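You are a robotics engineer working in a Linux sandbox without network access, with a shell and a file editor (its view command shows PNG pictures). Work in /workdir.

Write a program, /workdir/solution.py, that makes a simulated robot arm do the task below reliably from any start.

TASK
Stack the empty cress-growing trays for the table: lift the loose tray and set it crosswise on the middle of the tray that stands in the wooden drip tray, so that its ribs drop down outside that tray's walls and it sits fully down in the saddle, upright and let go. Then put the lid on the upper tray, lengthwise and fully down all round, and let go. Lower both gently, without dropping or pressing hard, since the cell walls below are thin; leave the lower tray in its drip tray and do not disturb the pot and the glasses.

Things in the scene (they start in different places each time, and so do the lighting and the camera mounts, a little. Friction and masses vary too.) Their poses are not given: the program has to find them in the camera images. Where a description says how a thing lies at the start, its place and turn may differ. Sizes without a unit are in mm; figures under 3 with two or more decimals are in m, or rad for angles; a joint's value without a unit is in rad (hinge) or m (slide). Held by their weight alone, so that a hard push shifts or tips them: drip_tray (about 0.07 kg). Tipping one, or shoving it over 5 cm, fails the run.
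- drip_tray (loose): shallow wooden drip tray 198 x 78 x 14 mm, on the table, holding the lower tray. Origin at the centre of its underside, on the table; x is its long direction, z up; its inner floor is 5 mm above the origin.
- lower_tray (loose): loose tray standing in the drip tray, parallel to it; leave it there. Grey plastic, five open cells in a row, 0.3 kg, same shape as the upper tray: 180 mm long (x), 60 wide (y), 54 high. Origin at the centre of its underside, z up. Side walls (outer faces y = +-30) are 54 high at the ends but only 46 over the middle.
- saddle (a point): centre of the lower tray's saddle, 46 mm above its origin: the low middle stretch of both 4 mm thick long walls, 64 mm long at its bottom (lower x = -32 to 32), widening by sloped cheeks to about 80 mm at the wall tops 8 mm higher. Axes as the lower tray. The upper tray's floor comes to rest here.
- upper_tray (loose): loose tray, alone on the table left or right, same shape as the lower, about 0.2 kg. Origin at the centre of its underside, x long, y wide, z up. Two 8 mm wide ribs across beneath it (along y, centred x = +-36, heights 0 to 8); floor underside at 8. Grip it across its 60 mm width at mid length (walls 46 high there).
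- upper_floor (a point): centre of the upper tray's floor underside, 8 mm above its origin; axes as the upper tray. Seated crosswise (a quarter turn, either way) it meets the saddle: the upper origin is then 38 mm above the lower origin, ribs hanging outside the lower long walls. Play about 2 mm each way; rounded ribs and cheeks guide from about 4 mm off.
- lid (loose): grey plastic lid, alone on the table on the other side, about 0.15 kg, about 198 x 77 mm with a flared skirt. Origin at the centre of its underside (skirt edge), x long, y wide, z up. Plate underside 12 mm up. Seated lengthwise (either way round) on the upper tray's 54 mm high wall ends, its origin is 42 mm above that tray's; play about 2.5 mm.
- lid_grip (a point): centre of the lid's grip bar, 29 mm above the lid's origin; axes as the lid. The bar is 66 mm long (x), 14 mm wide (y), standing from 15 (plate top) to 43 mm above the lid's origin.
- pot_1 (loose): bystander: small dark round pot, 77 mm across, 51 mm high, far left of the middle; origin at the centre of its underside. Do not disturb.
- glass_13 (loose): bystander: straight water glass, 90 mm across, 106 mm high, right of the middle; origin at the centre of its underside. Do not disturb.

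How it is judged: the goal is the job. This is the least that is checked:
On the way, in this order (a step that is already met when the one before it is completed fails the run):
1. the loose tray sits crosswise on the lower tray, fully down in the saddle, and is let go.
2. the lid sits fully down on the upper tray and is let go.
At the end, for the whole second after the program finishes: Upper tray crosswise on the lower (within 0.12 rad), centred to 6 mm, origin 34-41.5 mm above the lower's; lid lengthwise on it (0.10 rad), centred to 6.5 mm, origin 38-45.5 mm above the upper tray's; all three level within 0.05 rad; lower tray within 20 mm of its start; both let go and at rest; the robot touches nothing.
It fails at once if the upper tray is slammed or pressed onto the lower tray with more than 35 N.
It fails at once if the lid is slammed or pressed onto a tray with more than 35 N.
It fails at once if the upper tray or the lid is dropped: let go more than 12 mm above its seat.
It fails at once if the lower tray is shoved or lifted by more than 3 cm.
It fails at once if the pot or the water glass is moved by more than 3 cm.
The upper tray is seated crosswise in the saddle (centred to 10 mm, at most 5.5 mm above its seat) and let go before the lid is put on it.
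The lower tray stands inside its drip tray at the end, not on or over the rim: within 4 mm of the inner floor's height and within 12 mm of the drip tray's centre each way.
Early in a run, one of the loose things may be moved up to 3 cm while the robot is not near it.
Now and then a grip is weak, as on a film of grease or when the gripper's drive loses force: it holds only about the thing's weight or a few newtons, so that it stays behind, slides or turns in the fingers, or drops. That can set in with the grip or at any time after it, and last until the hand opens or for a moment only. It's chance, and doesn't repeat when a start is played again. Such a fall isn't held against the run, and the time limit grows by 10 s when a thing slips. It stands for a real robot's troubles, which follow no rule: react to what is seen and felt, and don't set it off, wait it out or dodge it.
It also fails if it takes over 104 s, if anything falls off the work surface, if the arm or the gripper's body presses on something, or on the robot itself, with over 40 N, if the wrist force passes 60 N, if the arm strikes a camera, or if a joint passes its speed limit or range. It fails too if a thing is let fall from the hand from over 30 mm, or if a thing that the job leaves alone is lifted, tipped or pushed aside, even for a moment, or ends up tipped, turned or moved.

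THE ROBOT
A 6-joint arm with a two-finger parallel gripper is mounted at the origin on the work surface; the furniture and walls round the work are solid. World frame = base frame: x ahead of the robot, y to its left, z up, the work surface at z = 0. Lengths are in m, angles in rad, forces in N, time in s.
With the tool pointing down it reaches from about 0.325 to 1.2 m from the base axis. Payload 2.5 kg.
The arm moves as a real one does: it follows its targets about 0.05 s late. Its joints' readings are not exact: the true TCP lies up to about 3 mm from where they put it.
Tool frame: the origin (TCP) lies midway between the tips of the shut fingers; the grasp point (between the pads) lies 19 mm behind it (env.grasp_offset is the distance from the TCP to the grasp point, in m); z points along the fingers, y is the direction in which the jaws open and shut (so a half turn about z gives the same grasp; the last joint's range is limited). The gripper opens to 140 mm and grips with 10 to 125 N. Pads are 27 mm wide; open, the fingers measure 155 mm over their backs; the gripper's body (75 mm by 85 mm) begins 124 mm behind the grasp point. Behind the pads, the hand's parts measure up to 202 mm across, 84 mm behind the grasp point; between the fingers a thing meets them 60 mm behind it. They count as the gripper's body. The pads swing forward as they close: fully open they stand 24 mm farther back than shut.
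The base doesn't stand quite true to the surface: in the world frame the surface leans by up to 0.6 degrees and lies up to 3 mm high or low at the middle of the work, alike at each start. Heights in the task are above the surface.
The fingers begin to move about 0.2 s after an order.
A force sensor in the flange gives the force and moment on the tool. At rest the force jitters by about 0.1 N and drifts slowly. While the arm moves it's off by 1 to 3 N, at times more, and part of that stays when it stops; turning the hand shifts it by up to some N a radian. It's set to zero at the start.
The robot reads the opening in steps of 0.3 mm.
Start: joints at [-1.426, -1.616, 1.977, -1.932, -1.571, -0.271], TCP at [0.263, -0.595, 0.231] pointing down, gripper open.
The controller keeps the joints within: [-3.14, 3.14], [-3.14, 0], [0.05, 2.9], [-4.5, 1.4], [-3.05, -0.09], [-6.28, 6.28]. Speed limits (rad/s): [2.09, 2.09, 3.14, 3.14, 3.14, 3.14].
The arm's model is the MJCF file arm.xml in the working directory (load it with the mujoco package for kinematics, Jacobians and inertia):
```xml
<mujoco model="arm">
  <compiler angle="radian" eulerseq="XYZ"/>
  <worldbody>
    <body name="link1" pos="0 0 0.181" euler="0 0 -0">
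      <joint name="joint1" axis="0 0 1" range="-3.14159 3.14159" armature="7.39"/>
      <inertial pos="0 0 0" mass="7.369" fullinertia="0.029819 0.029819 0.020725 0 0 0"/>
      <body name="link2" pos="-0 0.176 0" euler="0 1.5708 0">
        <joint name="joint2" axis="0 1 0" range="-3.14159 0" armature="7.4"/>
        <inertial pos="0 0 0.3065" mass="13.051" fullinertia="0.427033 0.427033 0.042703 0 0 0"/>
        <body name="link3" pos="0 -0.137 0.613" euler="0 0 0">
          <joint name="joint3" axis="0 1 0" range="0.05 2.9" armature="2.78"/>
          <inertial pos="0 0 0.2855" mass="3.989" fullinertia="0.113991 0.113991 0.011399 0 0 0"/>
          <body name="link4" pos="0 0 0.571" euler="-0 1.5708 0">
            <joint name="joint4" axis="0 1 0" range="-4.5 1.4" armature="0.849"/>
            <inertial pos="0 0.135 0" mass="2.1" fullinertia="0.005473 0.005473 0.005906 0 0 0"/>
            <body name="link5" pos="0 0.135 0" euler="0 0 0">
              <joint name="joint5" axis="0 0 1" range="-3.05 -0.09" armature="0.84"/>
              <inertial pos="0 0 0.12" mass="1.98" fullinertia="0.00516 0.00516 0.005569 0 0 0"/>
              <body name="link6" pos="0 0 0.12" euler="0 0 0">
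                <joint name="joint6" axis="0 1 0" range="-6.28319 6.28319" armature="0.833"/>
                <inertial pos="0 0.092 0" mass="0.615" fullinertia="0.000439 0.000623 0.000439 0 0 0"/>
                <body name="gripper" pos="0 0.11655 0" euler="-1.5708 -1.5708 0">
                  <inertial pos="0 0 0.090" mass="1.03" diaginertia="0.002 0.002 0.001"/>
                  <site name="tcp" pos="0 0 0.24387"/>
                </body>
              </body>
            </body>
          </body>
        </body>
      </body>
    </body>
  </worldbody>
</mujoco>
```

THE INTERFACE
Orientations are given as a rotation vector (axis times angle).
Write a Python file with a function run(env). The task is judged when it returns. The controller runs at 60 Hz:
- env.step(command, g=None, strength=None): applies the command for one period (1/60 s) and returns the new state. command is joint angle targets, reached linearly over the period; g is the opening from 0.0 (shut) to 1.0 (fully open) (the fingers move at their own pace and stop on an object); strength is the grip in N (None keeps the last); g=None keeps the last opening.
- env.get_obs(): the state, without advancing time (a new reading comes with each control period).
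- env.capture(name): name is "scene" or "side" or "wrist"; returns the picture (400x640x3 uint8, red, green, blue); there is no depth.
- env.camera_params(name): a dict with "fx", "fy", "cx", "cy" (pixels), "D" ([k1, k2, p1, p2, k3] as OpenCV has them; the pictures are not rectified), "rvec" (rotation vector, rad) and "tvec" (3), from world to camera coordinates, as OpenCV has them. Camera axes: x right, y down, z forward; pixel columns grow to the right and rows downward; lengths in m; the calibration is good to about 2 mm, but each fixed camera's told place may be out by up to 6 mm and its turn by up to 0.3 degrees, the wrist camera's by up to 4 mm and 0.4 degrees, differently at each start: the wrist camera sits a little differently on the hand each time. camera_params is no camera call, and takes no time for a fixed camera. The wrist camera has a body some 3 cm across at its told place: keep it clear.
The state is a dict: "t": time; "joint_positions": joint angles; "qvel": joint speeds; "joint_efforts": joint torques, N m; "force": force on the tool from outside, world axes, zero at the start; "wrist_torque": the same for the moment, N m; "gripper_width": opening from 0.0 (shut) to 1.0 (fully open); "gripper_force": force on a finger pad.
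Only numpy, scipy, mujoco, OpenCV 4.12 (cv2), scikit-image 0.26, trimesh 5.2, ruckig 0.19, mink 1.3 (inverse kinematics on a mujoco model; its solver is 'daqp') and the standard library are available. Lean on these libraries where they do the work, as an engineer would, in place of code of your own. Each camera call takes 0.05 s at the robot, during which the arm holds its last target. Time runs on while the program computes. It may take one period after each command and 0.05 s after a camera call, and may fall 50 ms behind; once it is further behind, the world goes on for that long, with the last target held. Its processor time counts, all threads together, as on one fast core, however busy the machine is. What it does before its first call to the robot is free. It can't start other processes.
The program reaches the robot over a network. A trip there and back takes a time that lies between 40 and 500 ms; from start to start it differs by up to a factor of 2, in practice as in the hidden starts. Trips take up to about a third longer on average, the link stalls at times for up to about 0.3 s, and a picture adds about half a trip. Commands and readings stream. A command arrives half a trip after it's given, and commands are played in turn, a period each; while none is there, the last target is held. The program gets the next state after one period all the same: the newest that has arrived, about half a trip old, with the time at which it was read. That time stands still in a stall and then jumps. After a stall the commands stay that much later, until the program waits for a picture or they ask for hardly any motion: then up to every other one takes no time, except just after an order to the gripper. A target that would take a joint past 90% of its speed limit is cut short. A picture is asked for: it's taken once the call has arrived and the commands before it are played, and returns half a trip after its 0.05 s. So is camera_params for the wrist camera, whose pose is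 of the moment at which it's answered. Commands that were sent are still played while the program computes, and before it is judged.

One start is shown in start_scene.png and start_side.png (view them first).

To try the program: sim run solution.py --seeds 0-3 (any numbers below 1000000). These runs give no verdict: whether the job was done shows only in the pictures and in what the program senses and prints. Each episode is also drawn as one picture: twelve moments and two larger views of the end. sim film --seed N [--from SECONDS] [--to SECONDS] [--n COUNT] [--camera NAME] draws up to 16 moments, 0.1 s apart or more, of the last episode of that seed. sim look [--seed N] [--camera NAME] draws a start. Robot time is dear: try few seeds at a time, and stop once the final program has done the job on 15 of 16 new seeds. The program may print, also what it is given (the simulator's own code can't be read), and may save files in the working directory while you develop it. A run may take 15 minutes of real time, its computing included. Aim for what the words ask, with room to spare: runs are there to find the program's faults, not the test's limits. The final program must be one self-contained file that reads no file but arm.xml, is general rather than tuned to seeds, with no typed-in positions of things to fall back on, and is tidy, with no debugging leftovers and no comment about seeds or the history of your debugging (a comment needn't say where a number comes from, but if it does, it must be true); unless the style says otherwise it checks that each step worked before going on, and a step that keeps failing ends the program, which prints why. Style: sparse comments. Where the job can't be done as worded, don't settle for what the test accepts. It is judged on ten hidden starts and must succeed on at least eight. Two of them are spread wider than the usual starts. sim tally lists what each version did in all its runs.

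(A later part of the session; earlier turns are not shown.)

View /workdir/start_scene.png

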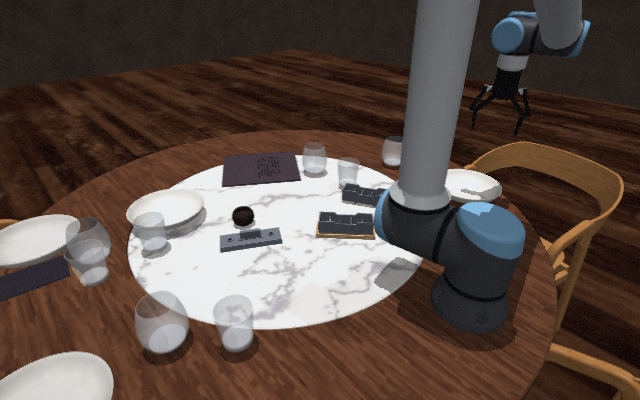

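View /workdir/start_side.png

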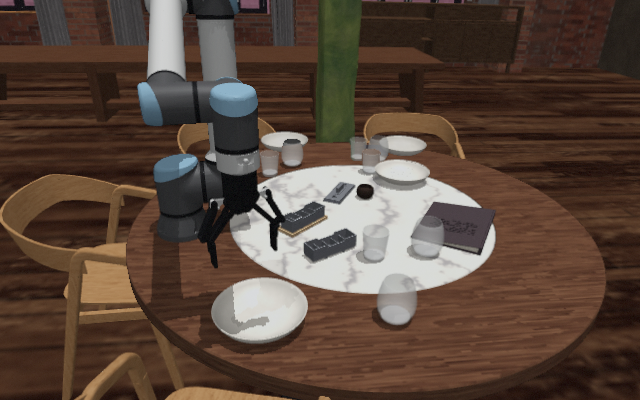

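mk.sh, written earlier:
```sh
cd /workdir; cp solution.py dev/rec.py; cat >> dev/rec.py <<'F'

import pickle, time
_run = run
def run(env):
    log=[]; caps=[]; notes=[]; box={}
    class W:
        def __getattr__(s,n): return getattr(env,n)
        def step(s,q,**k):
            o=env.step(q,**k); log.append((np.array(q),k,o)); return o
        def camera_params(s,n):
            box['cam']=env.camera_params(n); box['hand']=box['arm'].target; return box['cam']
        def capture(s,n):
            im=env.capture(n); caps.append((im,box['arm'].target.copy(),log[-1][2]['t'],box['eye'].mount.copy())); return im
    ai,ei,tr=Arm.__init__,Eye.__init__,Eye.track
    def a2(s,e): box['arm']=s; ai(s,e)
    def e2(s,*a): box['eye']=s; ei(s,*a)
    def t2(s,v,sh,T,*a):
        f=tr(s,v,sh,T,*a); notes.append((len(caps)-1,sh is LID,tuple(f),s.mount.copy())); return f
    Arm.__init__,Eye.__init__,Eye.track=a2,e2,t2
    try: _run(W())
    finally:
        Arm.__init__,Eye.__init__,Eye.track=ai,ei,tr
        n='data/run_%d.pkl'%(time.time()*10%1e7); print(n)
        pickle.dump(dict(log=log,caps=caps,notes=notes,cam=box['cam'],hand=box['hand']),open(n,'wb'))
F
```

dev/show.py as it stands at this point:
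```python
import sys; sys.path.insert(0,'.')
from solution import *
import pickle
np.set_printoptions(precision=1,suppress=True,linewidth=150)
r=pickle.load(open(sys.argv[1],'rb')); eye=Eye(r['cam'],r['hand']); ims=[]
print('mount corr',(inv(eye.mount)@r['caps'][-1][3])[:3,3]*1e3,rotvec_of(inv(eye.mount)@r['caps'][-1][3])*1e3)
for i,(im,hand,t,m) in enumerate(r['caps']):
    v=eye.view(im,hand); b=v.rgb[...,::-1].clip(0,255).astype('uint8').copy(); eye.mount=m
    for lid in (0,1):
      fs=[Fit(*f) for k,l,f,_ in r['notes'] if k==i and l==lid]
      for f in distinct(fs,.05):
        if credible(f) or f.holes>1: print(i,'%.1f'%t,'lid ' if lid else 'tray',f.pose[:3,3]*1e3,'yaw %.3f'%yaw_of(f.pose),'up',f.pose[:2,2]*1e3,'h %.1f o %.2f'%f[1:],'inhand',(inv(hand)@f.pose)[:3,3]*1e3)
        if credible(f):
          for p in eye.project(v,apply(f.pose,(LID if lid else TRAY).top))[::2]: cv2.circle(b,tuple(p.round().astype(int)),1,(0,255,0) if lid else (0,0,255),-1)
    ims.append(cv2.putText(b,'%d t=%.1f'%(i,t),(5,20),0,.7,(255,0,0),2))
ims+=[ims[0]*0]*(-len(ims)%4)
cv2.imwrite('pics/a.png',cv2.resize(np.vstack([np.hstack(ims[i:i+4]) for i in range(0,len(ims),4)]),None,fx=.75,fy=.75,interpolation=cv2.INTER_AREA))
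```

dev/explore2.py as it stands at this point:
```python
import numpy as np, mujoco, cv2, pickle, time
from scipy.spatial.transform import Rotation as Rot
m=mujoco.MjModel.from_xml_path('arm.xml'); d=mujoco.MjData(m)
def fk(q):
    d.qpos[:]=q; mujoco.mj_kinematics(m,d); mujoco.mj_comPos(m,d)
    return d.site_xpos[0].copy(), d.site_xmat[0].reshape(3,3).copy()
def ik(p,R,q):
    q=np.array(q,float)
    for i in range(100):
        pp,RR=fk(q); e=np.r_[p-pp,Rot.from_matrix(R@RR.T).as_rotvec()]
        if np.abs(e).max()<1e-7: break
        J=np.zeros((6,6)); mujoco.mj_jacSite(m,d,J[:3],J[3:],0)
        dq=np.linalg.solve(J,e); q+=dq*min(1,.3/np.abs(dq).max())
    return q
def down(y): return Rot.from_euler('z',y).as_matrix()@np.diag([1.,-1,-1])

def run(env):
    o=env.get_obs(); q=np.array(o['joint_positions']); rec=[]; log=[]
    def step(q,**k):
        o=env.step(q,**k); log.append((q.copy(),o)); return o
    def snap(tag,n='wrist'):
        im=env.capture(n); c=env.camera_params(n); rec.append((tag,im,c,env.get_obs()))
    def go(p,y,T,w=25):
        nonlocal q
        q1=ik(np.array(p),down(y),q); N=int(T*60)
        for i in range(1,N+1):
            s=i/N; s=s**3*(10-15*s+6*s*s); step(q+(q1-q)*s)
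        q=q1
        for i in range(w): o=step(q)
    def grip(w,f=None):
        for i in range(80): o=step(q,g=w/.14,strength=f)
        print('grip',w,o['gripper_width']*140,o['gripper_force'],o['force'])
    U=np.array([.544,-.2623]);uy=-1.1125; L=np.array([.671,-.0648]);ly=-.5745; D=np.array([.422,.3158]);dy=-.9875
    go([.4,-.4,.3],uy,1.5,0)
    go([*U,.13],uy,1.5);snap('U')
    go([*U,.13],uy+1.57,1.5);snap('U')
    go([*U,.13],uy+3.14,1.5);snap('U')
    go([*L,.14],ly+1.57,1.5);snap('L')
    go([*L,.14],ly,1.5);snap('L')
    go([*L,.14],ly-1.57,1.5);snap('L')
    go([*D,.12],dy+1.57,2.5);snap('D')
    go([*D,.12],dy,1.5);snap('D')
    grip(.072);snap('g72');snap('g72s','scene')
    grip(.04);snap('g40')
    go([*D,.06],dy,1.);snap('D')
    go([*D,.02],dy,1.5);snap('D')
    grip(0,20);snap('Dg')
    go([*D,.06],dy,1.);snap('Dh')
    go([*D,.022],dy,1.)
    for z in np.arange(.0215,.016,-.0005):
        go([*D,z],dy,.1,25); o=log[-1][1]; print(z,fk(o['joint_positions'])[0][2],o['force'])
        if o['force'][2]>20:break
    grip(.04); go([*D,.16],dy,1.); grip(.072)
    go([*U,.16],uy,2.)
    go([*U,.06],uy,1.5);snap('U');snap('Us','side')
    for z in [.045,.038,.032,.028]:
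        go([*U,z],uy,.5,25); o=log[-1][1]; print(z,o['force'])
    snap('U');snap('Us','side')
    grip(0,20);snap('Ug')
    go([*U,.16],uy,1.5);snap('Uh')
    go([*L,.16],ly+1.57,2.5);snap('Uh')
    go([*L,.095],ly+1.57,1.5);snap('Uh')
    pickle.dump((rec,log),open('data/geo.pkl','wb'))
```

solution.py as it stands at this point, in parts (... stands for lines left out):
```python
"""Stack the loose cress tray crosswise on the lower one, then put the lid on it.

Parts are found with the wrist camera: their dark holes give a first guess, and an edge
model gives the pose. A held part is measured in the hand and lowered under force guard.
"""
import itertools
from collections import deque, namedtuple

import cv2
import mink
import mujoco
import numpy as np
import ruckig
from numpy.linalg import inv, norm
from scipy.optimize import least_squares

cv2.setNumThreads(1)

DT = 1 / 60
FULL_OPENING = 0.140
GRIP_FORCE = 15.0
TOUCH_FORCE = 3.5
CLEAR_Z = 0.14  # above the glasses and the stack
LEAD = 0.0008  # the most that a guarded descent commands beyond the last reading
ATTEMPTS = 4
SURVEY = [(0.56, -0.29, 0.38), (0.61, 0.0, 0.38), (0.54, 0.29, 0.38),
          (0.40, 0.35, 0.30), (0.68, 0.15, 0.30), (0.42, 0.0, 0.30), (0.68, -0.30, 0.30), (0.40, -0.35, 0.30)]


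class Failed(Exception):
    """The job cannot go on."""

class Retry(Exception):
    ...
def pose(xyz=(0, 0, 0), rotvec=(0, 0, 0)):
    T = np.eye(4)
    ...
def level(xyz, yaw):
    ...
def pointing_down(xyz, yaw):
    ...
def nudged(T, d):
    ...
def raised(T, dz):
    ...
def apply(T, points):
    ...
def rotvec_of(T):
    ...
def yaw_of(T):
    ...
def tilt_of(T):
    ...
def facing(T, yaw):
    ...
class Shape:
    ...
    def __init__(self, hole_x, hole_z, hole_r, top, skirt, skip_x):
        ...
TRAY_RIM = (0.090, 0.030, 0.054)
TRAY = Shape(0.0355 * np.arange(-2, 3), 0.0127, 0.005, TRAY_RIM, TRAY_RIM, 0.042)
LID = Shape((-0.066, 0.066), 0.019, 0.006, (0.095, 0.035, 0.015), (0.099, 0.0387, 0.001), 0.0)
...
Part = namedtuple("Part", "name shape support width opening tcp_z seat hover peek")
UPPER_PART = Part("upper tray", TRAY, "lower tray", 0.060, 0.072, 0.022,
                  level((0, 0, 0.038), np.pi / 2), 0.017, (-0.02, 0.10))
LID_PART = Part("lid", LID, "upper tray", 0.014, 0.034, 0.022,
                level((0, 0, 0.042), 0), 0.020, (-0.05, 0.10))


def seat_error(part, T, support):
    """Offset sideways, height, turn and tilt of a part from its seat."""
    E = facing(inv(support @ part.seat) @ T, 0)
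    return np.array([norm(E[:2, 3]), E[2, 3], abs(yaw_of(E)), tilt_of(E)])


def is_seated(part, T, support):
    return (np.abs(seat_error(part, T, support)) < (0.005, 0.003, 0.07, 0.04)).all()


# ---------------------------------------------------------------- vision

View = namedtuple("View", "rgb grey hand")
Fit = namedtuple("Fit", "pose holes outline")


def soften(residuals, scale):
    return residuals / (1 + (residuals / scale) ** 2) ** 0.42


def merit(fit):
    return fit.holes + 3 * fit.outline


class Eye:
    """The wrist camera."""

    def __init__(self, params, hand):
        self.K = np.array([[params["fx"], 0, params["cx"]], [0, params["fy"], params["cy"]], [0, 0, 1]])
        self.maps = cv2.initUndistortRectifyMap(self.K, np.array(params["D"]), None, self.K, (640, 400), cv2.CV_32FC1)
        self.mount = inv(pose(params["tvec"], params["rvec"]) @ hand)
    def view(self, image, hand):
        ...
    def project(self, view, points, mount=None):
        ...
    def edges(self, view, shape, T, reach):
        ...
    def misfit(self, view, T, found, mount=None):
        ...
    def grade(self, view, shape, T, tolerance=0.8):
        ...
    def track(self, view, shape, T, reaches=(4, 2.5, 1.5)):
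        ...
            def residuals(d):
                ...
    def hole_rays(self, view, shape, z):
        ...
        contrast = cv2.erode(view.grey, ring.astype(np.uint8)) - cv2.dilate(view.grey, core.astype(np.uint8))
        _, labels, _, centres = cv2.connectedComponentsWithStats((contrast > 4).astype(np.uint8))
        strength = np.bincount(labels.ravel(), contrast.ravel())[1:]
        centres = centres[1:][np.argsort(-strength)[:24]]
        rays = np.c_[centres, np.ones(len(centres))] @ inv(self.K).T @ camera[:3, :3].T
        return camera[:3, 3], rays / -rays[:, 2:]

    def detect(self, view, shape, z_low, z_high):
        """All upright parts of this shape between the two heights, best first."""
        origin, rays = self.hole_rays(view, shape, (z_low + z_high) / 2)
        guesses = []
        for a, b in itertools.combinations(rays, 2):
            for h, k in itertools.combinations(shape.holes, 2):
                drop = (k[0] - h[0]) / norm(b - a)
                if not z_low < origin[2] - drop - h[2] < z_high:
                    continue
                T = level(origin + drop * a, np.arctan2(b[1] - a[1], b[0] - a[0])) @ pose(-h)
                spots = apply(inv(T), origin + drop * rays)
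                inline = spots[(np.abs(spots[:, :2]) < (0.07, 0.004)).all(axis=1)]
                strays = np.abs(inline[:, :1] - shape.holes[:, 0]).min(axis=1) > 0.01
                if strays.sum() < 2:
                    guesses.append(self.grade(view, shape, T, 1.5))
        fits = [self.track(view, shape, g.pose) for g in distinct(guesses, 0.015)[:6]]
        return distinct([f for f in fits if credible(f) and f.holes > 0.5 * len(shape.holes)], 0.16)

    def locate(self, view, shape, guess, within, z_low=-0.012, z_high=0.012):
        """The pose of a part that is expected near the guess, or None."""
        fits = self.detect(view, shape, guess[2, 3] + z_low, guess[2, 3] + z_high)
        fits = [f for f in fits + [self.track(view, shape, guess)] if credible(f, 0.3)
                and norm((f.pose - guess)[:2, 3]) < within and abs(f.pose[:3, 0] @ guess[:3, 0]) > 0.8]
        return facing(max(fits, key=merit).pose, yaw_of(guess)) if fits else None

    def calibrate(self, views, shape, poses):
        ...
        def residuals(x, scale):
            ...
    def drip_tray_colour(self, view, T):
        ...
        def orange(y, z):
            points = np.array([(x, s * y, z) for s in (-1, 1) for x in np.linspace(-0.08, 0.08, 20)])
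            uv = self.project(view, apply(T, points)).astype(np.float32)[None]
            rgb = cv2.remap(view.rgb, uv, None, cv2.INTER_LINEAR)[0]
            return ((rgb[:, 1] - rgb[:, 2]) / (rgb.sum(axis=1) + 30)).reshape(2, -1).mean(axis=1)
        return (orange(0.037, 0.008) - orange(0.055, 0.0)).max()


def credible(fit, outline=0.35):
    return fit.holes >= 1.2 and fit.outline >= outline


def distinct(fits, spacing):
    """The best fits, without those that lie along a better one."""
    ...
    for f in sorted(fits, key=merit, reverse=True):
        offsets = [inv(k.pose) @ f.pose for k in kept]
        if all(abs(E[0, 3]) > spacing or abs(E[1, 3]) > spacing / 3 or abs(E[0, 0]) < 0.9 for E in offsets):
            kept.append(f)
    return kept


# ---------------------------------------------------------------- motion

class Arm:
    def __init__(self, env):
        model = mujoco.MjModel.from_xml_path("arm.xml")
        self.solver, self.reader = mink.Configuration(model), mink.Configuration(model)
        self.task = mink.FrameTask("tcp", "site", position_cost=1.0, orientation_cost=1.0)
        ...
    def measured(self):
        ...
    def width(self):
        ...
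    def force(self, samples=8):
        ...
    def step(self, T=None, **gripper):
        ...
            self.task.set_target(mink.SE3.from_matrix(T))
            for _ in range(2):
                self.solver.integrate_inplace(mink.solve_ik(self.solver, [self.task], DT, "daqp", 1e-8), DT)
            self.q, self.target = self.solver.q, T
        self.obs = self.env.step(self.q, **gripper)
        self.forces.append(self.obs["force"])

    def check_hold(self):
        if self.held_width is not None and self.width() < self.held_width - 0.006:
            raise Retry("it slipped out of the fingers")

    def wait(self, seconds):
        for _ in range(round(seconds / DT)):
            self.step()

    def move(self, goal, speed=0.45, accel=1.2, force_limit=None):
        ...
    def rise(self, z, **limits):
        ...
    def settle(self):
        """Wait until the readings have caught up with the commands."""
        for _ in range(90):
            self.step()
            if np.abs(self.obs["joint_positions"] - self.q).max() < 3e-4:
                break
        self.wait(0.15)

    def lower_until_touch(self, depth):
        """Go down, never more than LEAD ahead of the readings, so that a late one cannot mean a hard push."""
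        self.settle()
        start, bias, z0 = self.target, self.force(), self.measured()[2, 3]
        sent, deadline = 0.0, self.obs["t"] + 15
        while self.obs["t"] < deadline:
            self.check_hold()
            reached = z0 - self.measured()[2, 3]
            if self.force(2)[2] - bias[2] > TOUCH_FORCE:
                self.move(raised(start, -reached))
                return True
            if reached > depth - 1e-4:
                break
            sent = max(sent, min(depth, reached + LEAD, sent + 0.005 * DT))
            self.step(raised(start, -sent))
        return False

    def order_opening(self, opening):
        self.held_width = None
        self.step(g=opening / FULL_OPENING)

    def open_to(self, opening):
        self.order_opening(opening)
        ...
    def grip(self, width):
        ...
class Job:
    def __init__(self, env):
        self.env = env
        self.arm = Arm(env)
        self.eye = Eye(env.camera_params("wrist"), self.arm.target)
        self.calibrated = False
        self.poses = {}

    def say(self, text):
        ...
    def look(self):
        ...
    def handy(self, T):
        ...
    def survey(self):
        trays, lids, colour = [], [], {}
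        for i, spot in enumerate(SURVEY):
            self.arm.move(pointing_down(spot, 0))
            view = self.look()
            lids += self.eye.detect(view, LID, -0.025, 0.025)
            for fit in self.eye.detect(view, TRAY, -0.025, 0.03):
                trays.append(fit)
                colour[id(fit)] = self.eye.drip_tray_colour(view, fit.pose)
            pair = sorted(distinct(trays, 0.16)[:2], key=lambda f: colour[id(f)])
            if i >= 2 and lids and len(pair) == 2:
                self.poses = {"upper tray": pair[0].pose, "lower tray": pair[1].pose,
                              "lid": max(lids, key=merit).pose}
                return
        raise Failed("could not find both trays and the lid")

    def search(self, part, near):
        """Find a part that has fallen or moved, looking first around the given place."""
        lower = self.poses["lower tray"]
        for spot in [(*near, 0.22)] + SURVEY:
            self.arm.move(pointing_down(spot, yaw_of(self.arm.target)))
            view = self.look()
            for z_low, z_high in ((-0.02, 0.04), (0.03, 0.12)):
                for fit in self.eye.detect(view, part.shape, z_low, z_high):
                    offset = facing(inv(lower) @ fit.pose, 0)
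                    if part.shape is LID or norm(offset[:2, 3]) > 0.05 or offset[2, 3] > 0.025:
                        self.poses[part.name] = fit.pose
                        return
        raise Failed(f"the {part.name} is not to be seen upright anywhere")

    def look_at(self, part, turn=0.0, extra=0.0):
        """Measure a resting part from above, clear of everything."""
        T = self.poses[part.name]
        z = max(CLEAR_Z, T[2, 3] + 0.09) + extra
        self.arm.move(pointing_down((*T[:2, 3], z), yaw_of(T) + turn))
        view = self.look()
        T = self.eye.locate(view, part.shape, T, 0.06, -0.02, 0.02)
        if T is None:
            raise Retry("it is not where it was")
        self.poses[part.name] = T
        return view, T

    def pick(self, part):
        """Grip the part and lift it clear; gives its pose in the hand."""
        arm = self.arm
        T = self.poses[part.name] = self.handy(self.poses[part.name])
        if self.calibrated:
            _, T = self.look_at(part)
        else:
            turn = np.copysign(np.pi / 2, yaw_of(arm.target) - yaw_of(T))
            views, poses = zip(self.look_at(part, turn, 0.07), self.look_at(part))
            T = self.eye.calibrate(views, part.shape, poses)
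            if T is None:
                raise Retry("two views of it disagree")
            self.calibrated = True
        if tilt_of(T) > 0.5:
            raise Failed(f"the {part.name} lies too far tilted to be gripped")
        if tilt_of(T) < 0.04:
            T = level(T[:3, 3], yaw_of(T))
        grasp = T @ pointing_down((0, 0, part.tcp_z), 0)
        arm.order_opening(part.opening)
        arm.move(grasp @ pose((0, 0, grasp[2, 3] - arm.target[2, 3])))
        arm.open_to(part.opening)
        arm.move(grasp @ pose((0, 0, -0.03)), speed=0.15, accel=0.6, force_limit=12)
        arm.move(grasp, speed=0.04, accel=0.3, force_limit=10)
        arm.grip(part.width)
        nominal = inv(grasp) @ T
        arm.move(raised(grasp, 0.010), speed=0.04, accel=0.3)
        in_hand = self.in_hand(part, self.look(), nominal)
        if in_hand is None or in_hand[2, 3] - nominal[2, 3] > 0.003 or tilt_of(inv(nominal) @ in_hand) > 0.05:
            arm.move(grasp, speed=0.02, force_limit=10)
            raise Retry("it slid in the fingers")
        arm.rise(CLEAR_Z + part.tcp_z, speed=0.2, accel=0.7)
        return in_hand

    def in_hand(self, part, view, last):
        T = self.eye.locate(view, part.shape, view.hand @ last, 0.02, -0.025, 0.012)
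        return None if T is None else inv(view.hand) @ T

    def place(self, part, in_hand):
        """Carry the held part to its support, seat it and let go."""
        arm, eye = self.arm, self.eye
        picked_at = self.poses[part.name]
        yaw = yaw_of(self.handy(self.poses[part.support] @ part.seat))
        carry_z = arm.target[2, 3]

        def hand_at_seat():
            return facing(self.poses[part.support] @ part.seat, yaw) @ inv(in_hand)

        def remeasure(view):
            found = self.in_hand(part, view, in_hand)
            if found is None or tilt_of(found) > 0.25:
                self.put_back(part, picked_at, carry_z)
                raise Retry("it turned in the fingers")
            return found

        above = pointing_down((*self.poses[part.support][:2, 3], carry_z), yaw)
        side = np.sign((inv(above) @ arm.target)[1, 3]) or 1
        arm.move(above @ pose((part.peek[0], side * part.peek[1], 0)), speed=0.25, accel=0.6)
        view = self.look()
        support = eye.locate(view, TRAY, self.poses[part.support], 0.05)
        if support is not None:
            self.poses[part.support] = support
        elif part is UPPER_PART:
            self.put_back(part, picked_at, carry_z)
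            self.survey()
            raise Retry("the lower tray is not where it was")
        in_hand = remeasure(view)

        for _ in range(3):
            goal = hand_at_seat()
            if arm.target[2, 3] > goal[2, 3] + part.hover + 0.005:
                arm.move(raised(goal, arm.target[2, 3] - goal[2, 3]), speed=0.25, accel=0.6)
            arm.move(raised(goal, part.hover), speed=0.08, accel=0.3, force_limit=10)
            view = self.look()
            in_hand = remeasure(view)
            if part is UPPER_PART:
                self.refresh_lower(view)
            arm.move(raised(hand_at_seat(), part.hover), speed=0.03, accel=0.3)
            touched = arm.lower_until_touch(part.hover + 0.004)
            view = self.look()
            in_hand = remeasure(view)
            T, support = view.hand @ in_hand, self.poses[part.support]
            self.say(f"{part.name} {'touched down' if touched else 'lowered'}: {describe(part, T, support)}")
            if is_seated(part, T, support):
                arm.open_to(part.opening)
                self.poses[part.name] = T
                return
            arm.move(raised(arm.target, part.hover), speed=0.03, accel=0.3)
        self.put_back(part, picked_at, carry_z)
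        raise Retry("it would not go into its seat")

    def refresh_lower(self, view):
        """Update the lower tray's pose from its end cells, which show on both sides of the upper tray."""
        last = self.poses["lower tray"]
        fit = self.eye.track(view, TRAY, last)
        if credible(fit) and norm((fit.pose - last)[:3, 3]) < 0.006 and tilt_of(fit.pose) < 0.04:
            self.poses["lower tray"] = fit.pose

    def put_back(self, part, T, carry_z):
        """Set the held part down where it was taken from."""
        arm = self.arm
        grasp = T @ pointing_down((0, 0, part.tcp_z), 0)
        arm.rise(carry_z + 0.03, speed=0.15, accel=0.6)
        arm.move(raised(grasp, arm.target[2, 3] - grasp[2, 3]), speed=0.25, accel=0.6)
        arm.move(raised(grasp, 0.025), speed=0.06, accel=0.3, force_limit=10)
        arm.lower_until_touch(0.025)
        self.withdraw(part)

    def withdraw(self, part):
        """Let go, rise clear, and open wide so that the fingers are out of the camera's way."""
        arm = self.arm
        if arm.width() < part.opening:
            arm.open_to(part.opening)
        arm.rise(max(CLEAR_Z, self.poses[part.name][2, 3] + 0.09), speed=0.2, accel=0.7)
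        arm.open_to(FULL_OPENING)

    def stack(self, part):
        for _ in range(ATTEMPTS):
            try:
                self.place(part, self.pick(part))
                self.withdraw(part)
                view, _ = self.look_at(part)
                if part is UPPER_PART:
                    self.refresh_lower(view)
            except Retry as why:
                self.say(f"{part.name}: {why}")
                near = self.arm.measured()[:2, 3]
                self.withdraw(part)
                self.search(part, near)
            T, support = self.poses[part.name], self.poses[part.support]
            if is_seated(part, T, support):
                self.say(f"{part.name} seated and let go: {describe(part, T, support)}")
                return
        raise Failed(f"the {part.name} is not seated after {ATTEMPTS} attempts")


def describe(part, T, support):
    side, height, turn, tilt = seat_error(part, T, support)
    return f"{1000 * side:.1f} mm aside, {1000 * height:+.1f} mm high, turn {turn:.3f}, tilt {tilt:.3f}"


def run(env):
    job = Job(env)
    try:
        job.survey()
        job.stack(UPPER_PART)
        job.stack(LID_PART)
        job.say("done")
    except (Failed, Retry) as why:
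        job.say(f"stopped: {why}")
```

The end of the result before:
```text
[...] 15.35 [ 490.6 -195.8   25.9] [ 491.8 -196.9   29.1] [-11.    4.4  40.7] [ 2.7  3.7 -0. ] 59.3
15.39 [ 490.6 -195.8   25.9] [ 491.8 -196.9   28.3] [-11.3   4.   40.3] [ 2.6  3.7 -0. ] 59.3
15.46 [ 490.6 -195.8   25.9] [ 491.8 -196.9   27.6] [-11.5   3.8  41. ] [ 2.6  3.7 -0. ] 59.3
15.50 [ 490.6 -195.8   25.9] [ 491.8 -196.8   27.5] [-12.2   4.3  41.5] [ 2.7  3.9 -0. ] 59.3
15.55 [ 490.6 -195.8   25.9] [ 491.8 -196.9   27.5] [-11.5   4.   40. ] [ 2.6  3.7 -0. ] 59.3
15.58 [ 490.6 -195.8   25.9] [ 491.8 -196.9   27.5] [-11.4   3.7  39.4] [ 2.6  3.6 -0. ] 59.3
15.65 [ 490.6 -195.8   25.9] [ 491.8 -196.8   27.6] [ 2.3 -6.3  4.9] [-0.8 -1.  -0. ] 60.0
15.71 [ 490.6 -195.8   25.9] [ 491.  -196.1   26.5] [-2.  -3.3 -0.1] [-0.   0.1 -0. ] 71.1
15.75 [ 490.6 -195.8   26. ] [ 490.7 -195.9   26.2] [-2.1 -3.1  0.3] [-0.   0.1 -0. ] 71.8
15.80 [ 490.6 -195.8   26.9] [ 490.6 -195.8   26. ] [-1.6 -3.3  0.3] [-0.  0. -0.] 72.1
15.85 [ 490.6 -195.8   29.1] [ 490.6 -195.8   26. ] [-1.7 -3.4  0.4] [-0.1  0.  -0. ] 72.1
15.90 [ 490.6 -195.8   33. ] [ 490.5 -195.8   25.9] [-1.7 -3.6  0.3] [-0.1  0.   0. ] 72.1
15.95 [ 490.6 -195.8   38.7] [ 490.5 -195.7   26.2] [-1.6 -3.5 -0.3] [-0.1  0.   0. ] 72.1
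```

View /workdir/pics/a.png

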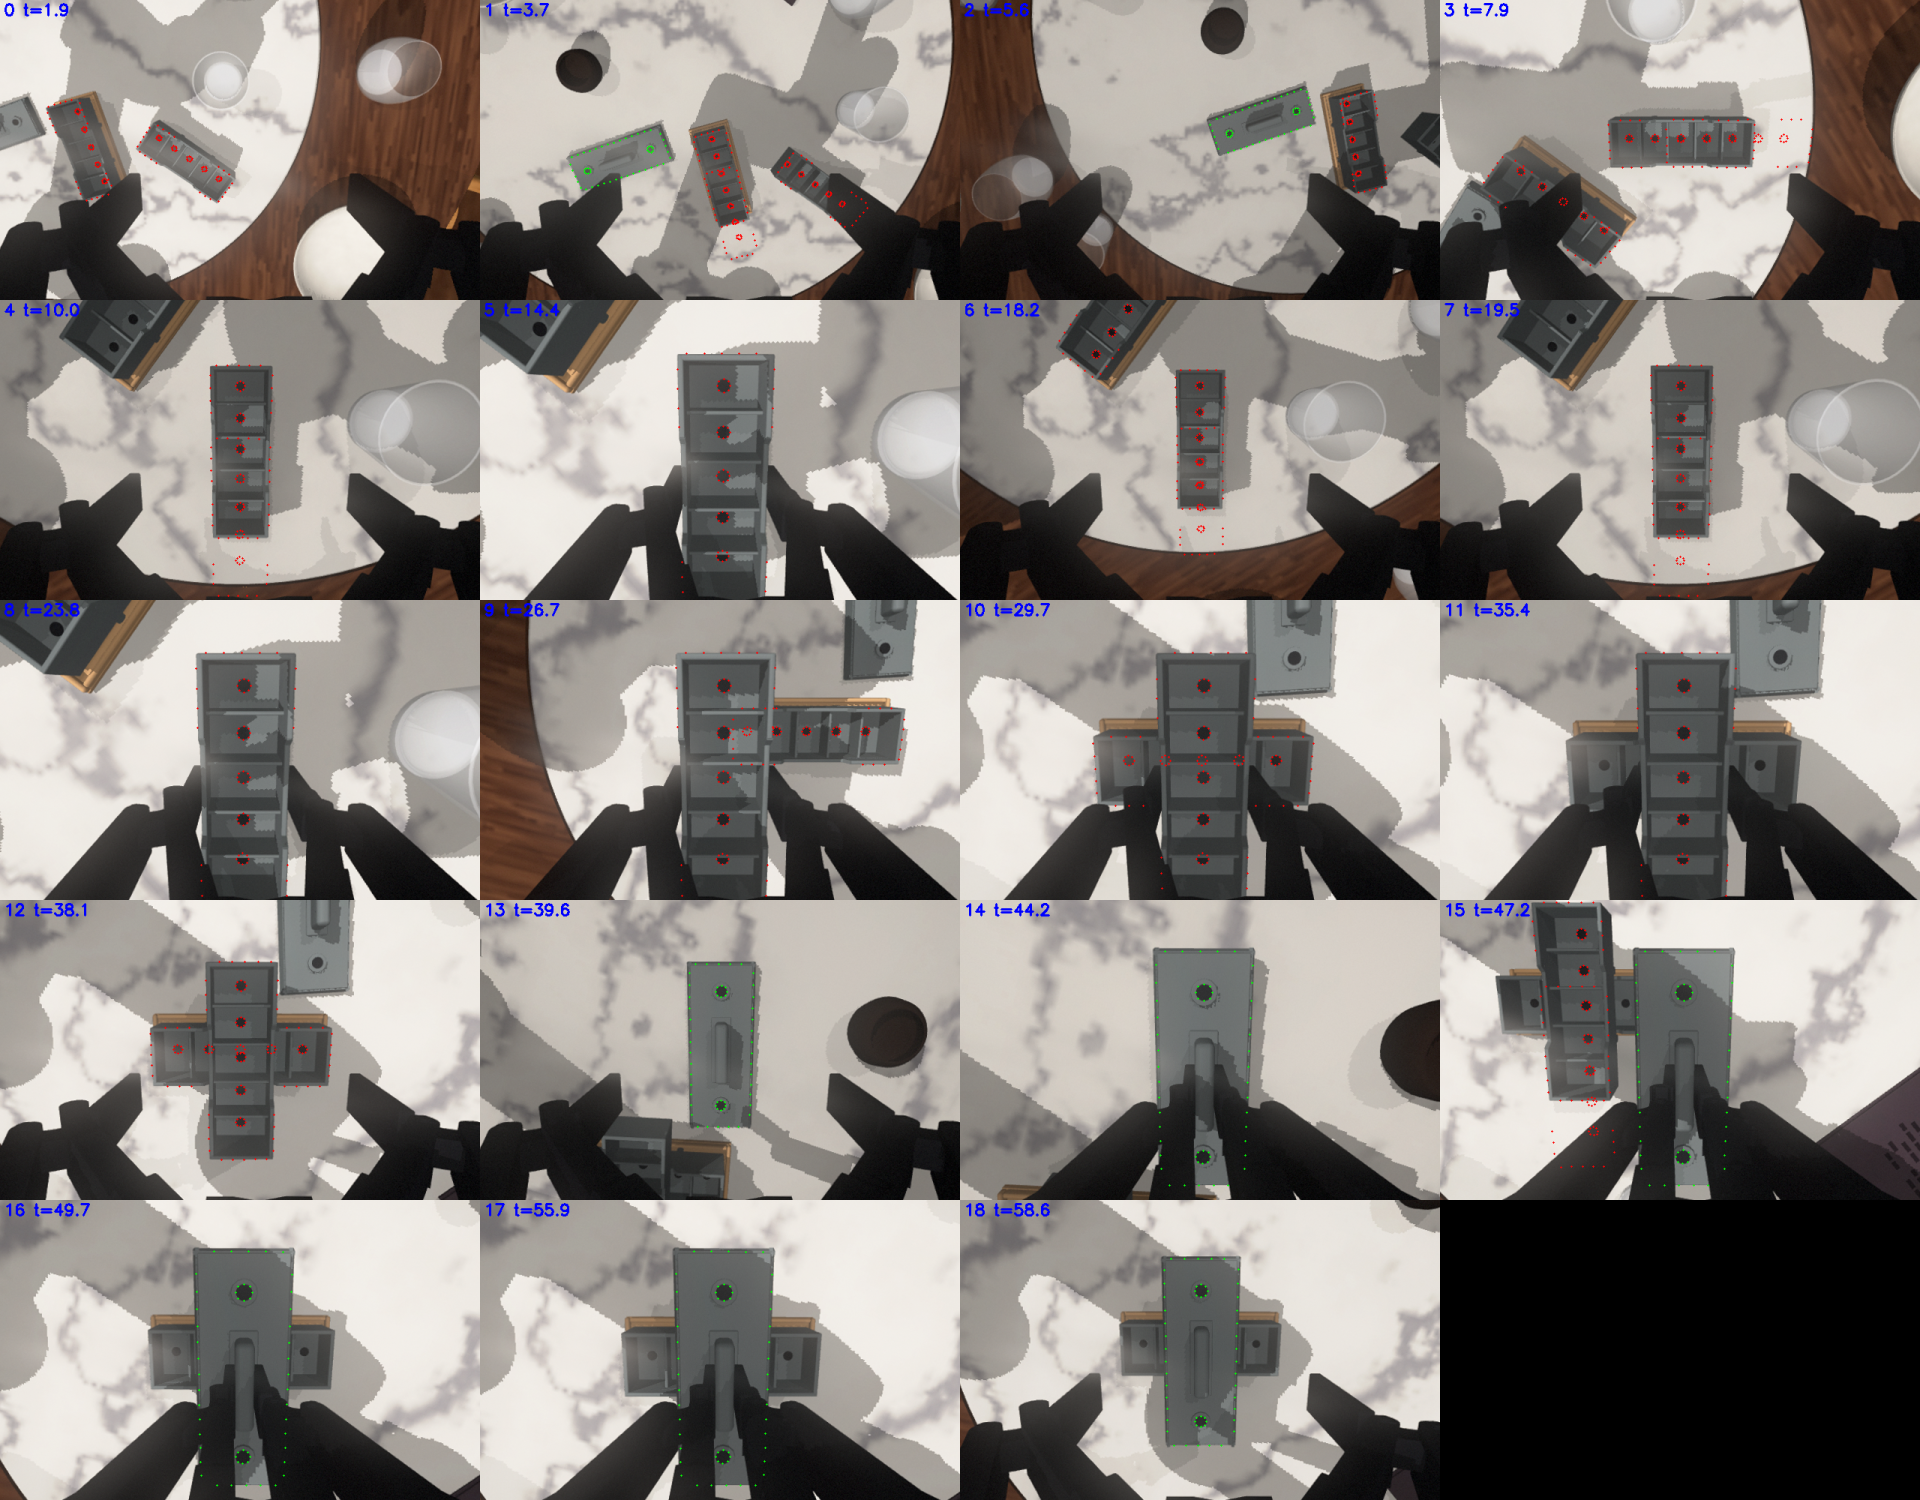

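```bash
cd /workdir; python - <<'E'
s=open('solution.py').read()
s=s.replace("GRIP_FORCE = 15.0","GRIP_FORCE = 12.0")
a=s.index("    def detect("); b=s.index("    def locate(")
s=s[:a]+'''    def detect(self, view, shape, z_low, z_high, leaning=False):
        """All parts of this shape between the two heights, best first: level ones, or leaning ones too."""
        origin, rays = self.hole_rays(view, shape, (z_low + z_high) / 2)
        slack = 0.05 if leaning else 0.0
        guesses = {}
        for a, b in itertools.combinations(rays, 2):
            for h, k in itertools.combinations(shape.holes, 2):
                drop = (k[0] - h[0]) / norm(b - a)
                if not z_low - slack < origin[2] - drop - h[2] < z_high + slack:
                    continue
                T = on_rays(origin, a, b, h, k)
                spots = apply(inv(T), origin + drop * rays)
                inline = spots[(np.abs(spots[:, :2]) < (0.07, 0.004)).all(axis=1)]
                strays = np.abs(inline[:, :1] - shape.holes[:, 0]).min(axis=1) > 0.01
                if strays.sum() < 2:
                    guesses[origin.tobytes(), a.tobytes(), b.tobytes(), h[0], k[0]] = None
        return

'''[:0]+'''    def detect(self, view, shape, z_low, z_high, leaning=False):
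        """All parts of this shape between the two heights, best first: level ones, or leaning ones too."""
        origin, rays = self.hole_rays(view, shape, (z_low + z_high) / 2)
        slack = 0.05 if leaning else 0.0
        guesses, anchors = [], {}
        for a, b in itertools.combinations(rays, 2):
            for h, k in itertools.combinations(shape.holes, 2):
                drop = (k[0] - h[0]) / norm(b - a)
                if not z_low - slack < origin[2] - drop - h[2] < z_high + slack:
                    continue
                T = on_rays(origin, a, b, h, k)
                spots = apply(inv(T), origin + drop * rays)
                inline = spots[(np.abs(spots[:, :2]) < (0.07, 0.004)).all(axis=1)]
                strays = np.abs(inline[:, :1] - shape.holes[:, 0]).min(axis=1) > 0.01
                if strays.sum() < 2:
                    guesses.append(self.grade(view, shape, T, 1.5))
                    anchors[guesses[-1]] = (origin, a, b, h, k)
        guesses = distinct(guesses, 0.015)[:6]
        if leaning:
            angles = np.linspace(-MAX_LEAN, MAX_LEAN, 13)
            guesses = [max((self.grade(view, shape, on_rays(*anchors[g], *lean), 1.5)
                            for lean in itertools.product(angles, angles)), key=merit) for g in guesses]
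        fits = [self.track(view, shape, g.pose) for g in guesses]
        return distinct([f for f in fits if credible(f) and f.holes > 0.5 * len(shape.holes)
                         and z_low < f.pose[2, 3] < z_high], 0.16)

'''+s[b:]
s=s.replace('''Fit = namedtuple("Fit", "pose holes outline")
''','''

@dataclass(eq=False)
class Fit:
    pose: np.ndarray
    holes: float
    outline: float
''').replace("from collections import deque, namedtuple\n","from collections import deque, namedtuple\nfrom dataclasses import dataclass\n")
s=s.replace("colour[id(fit)]","colour[fit]").replace("key=lambda f: colour[id(f)]","key=colour.get")
a=s.index("def credible("); b=s.index("# ---------------------------------------------------------------- motion")
helpers=s[a:b]; s=s[:a]+s[b:]
s=s.replace("class Eye:",helpers+'''def on_rays(origin, a, b, h, k, pitch=0.0, roll=0.0):
    """The pose, at this pitch and roll, that puts holes h and k on rays a and b."""
    span = k[0] - h[0]
    u, w = (b - a)[:2], span * np.sin(pitch) * b[:2]
    root = (u @ w) ** 2 - (u @ u) * (w @ w - (span * np.cos(pitch)) ** 2)
    drop = (np.sqrt(max(root, 0)) - u @ w) / (u @ u)
    dx, dy = drop * u + w
    return level(origin + drop * a, np.arctan2(dy, dx)) @ pose(rotvec=(0, pitch, 0)) @ pose(rotvec=(roll, 0, 0)) @ pose(-h)


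class Eye:''')
s=s.replace("ATTEMPTS = 4\n","MAX_LEAN = 0.5\nATTEMPTS = 4\n")
s=s.replace('''        fits = self.detect(view, shape, guess[2, 3] + z_low, guess[2, 3] + z_high)
''','''        fits = self.detect(view, shape, guess[2, 3] + z_low, guess[2, 3] + z_high, tilt_of(guess) > 0.08)
''')
s=s.replace('''    def check_hold(self):
        if self.held_width is not None and self.width() < self.held_width - 0.006:
''','''    def holding(self):
        return self.held_width is not None and self.width() > self.held_width - 0.006

    def check_hold(self):
        if self.held_width is not None and not self.holding():
''')
a=s.index("    def lower_until_touch"); b=s.index("    def order_opening")
s=s[:a]+'''    def advance_until_touch(self, depth):
        """Go along the fingers, never more than LEAD ahead of the readings: a late one cannot mean a hard push."""
        self.settle()
        start, bias, origin = self.target, self.force(), self.measured()[:3, 3]
        sent, deadline = 0.0, self.obs["t"] + 15
        while self.obs["t"] < deadline:
            self.check_hold()
            reached = (self.measured()[:3, 3] - origin) @ start[:3, 2]
            if (bias - self.force(2)) @ start[:3, 2] > TOUCH_FORCE:
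                self.move(start @ pose((0, 0, reached)))
                return True
            if reached > depth - 1e-4:
                break
            sent = max(sent, min(depth, reached + LEAD, sent + 0.005 * DT))
            self.step(start @ pose((0, 0, sent)))
        return False

'''+s[b:]
s=s.replace('''def seat_error(''','''def way_out(lid, upper):
    """The least sideways shift that takes the lid from under the ends of the stacked upper tray."""
    def footprint(T, shift, size):
        return tuple(1000 * (T[:2, 3] + shift)), size, np.degrees(yaw_of(T))

    if lid[2, 3] < upper[2, 3] - 0.02:
        for distance, angle in itertools.product(np.arange(0, 0.08, 0.005), np.arange(16) * np.pi / 8):
            shift = distance * np.array([np.cos(angle), np.sin(angle)])
            if not cv2.rotatedRectangleIntersection(footprint(lid, shift, (198, 78)), footprint(upper, 0, (190, 70)))[0]:
                return (*shift, 0)
    return 0, 0, 0


def seat_error(''')
a=s.index("    def search("); b=s.index("def describe(")
s=s[:a]+'''    def search(self, part, near):
        """Find a part that has fallen or moved, looking first around the given place."""
        lower = self.poses["lower tray"]
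        for spot, turn in [((*near, 0.24), 0), ((*near, 0.32), np.pi / 2)] + [(spot, 0) for spot in SURVEY]:
            self.arm.move(pointing_down(spot, yaw_of(self.handy(level(spot, yaw_of(self.arm.target) + turn)))))
            view = self.look()
            for fit in self.eye.detect(view, part.shape, -0.015, 0.115, leaning=True):
                offset = inv(lower) @ fit.pose
                is_lower = part.shape is TRAY and abs(offset[0, 0]) > 0.95 and abs(offset[2, 3]) < 0.015 and (
                    np.abs(offset[:2, 3]) < (0.12, 0.04)).all()
                if not is_lower and fit.outline > 0.55:
                    self.poses[part.name] = fit.pose
                    return
        raise Failed(f"the {part.name} is not to be seen upright anywhere")

    def look_at(self, part, turn=0.0, extra=0.0):
        """Measure a resting part from above, clear of everything."""
        T = self.poses[part.name] = self.handy(self.poses[part.name])
        z = max(CLEAR_Z, T[2, 3] + 0.09) + extra
        self.arm.move(pointing_down((*T[:2, 3], z), yaw_of(T) + turn))
        view = self.look()
        T = self.eye.locate(view, part.shape, T, 0.06, -0.02, 0.02)
        if T is None:
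            raise Retry("it is not where it was")
        self.poses[part.name] = T
        return view, T

    def calibrate_on(self, part):
        T = self.handy(self.poses[part.name])
        turn = np.copysign(np.pi / 2, yaw_of(self.arm.target) - yaw_of(T))
        (high, A), (low, B) = self.look_at(part, turn, 0.07), self.look_at(part)
        T = self.eye.calibrate([high, low], part.shape, [facing(A, yaw_of(B)), B])
        if T is None:
            raise Retry("two views of it disagree")
        self.poses[part.name], self.calibrated = T, True

    def in_hand(self, part, view, last):
        T = self.eye.locate(view, part.shape, view.hand @ last, 0.02, -0.025, 0.012)
        if T is None or tilt_of(inv(view.hand) @ T) > 0.25:
            raise Retry("it turned in the fingers")
        return inv(view.hand) @ T

    def pick(self, part):
        """Grip the part and lift it clear; gives its pose in the hand."""
        arm = self.arm
        if self.calibrated:
            self.look_at(part)
        else:
            self.calibrate_on(part)
        T = self.poses[part.name]
        if tilt_of(T) > MAX_LEAN + 0.05:
            raise Failed(f"the {part.name} leans too far to be gripped")
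        if tilt_of(T) < 0.04:
            T = level(T[:3, 3], yaw_of(T))
        grasp = self.grasp = T @ pointing_down((0, 0, part.tcp_z), 0)
        arm.order_opening(part.opening)
        arm.move(grasp @ pose((0, 0, (arm.target[2, 3] - grasp[2, 3]) / grasp[2, 2])))
        arm.open_to(part.opening)
        arm.move(grasp @ pose((0, 0, -0.03)), speed=0.15, accel=0.6, force_limit=12)
        if T[2, 3] < 0.015 and tilt_of(T) < 0.04:
            arm.move(grasp, speed=0.04, accel=0.3, force_limit=10)
        elif arm.advance_until_touch(0.03) and norm((arm.target - grasp)[:3, 3]) > 0.015:
            raise Retry("something is in the fingers' way")
        arm.grip(part.width)
        nominal = inv(arm.target) @ T
        arm.move(raised(arm.target, 0.010), speed=0.04, accel=0.3)
        in_hand = self.in_hand(part, self.look(), nominal)
        if in_hand[2, 3] - nominal[2, 3] > 0.003 or tilt_of(inv(nominal) @ in_hand) > 0.1:
            raise Retry("it slid in the fingers")
        if part is LID_PART:
            arm.move(pose(way_out(T, self.poses["upper tray"])) @ arm.target, speed=0.04, force_limit=10)
        arm.rise(CLEAR_Z + part.tcp_z + 0.09 * tilt_of(T), speed=0.2, accel=0.7)
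        return in_hand

    def confirm_stack(self, view, loaded):
        """Update the lower tray's pose from its end cells, which show on both sides of what is above it."""
        last = self.poses["lower tray"]
        fit = self.eye.track(view, TRAY, last)
        if not credible(fit, 0.5) or norm((fit.pose - last)[:3, 3]) > 0.008 or tilt_of(fit.pose) > 0.04:
            return False
        self.poses["lower tray"] = fit.pose
        if loaded:
            self.poses["upper tray"] = fit.pose @ inv(last) @ self.poses["upper tray"]
        return True

    def peek_at_support(self, part):
        """Carry the held part aside to see the whole of its support."""
        above, last = self.arm.target, self.poses[part.support]
        for side in (1, -1):
            self.arm.move(above @ pose((part.peek[0], side * part.peek[1], 0)), speed=0.25, accel=0.6)
            T = self.eye.locate(self.look(), TRAY, last, 0.06)
            if T is not None:
                self.poses["lower tray"] = T @ inv(last) @ self.poses["lower tray"]
                self.poses[part.support] = T
                return
        raise Retry(f"the {part.support} is not where it was")

    def place(self, part, in_hand):
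        """Carry the held part to its support, seat it and let go."""
        arm, loaded = self.arm, part is LID_PART
        yaw = yaw_of(self.handy(self.poses[part.support] @ part.seat))

        def hand_at_seat():
            return facing(self.poses[part.support] @ part.seat, yaw) @ inv(in_hand)

        def move_over_seat():
            goal = hand_at_seat()
            arm.move(raised(goal, arm.target[2, 3] - goal[2, 3]), speed=0.25, accel=0.6)

        move_over_seat()
        view = self.look()
        in_hand = self.in_hand(part, view, in_hand)
        if not self.confirm_stack(view, loaded):
            self.peek_at_support(part)
            move_over_seat()
            in_hand = self.in_hand(part, self.look(), in_hand)
        for _ in range(3):
            arm.move(raised(hand_at_seat(), part.hover), speed=0.08, accel=0.3, force_limit=10)
            view = self.look()
            in_hand = self.in_hand(part, view, in_hand)
            self.confirm_stack(view, loaded)
            arm.move(raised(hand_at_seat(), part.hover), speed=0.03, accel=0.3)
            touched = arm.advance_until_touch(part.hover + 0.004)
            view = self.look()
            in_hand = self.in_hand(part, view, in_hand)
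            T, support = view.hand @ in_hand, self.poses[part.support]
            self.say(f"{part.name} {'touched down' if touched else 'lowered'}: {describe(part, T, support)}")
            if is_seated(part, T, support):
                arm.open_to(part.opening)
                self.poses[part.name] = T
                return
            arm.move(raised(arm.target, 0.01), speed=0.03, accel=0.3)
        raise Retry("it would not go into its seat")

    def put_back(self, part):
        """Set the held part down where it was taken from."""
        arm, grasp = self.arm, self.grasp
        if norm((arm.target - grasp)[:2, 3]) > 0.01:
            arm.rise(CLEAR_Z + part.tcp_z + 0.03, speed=0.15, accel=0.6)
            arm.move(raised(grasp, arm.target[2, 3] - grasp[2, 3]), speed=0.25, accel=0.6)
        height = min(0.025, arm.target[2, 3] - grasp[2, 3])
        arm.move(grasp @ pose((0, 0, -height)), speed=0.06, accel=0.3, force_limit=10)
        arm.advance_until_touch(height + 0.002)
        arm.open_to(part.opening)

    def withdraw(self, part):
        """Rise clear, then open wide so that the fingers are out of the camera's way."""
        arm = self.arm
        if arm.width() < part.opening:
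            arm.open_to(part.opening)
        arm.rise(max(CLEAR_Z, self.poses[part.name][2, 3] + 0.09), speed=0.2, accel=0.7)
        arm.open_to(FULL_OPENING)

    def recover(self, part):
        """Free the hand without dropping anything, and find the part again."""
        arm = self.arm
        if arm.holding():
            try:
                self.put_back(part)
            except Retry as why:
                if arm.holding():
                    raise Failed(f"could not put the {part.name} back: {why}")
        near = arm.measured()[:2, 3]
        self.withdraw(part)
        self.search(part, near)

    def stack(self, part):
        for _ in range(ATTEMPTS):
            try:
                self.place(part, self.pick(part))
                self.withdraw(part)
            except Retry as why:
                self.say(f"{part.name}: {why}")
                self.recover(part)
            if self.verify(part):
                return
        raise Failed(f"the {part.name} is not seated after {ATTEMPTS} attempts")

    def verify(self, part):
        """Whether a fresh look shows the part, free of the hand, in its seat."""
        if seat_error(part, self.poses[part.name], self.poses[part.support])[0] > 0.02:
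            return False
        try:
            view, T = self.look_at(part)
        except Retry:
            self.recover(part)
            return False
        self.confirm_stack(view, loaded=part is LID_PART)
        support = self.poses[part.support]
        seated = is_seated(part, T, support)
        self.say(f"{part.name} let go, {'seated' if seated else 'not seated'}: {describe(part, T, support)}")
        return seated


'''+s[b:]
s=s.replace("        self.calibrated = False\n","        self.calibrated = False\n        self.grasp = None\n")
open('solution.py','w').write(s)
s=open('dev/mk.sh').read().replace("tuple(f)","(f.pose,f.holes,f.outline)"); open('dev/mk.sh','w').write(s)
s=open('dev/show.py').read().replace("%f[1:]","%(f.holes,f.outline)").replace("if credible(f) or f.holes>1","if credible(f)"); open('dev/show.py','w').write(s)
E
cat > dev/mkinj.sh <<'E'
# usage: mkinj.sh GRIP_NUMBER SECONDS_AFTER_GRIP ; opens the fingers briefly to exercise the recovery code
cd /workdir; sh dev/mk.sh; python - $1 $2 <<'F'
import sys
s=open('dev/rec.py').read()
s=s.replace("            o=env.step(q,**k); log","""            t=log[-1][2]['t'] if log else 0
            if k.get('g')==0: box['n']=box.get('n',0)+1; box['tg']=t
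            if box.get('n')==%s and not box.get('s') and t>box['tg']+%s: box['s']=t; k=dict(g=log[-1][2]['gripper_width']+.03); print('inject',t)
            elif box.get('s') and not box.get('e') and t>box['s']+.3: box['e']=1; k=dict(g=0.0)
            o=env.step(q,**k); log"""%tuple(sys.argv[1:3]))
open('dev/inj.py','w').write(s)
F
E
sh dev/mk.sh; sim run dev/rec.py --seeds 106;  sh dev/mkinj.sh 1 4.0; sim run dev/inj.py --seeds 200
```

```text
seed 106: ran (51.78 s, 1.63 s of it while the program computed)
  peaks (forces smoothed over 0.04 s; joint_speed as a share of its limit): {'wrist_N': 10.83, 'joint_speed': 0.47}
  printed:
     28.2 s  upper tray touched down: 0.1 mm aside, +0.4 mm high, turn 0.000, tilt 0.005
     30.8 s  upper tray let go, seated: 0.2 mm aside, +0.2 mm high, turn 0.000, tilt 0.010
     47.5 s  lid touched down: 0.1 mm aside, -0.7 mm high, turn 0.000, tilt 0.003
     50.2 s  lid let go, seated: 0.0 mm aside, -0.5 mm high, turn 0.000, tilt 0.006
     50.2 s  done
    data/run_2194164.pkl
seed 106 drawn, picture: /workdir/pics/film_9_106.png
1 run
seed 200: ran (64.1 s, 2.19 s of it while the program computed)
  peaks (forces smoothed over 0.04 s; joint_speed as a share of its limit): {'wrist_N': 17.82, 'joint_speed': 0.48}
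  printed:
     14.7 s  upper tray: it slid in the fingers
    inject 17.1
     38.6 s  upper tray touched down: 0.0 mm aside, +0.4 mm high, turn 0.000, tilt 0.002
     41.3 s  upper tray let go, seated: 0.4 mm aside, +0.3 mm high, turn 0.003, tilt 0.007
     59.7 s  lid touched down: 0.1 mm aside, -0.5 mm high, turn 0.001, tilt 0.005
     62.5 s  lid let go, seated: 0.1 mm aside, -0.3 mm high, turn 0.004, tilt 0.007
     62.5 s  done
    data/run_2195623.pkl
seed 200 drawn, picture: /workdir/pics/film_10_200.png
1 run
```

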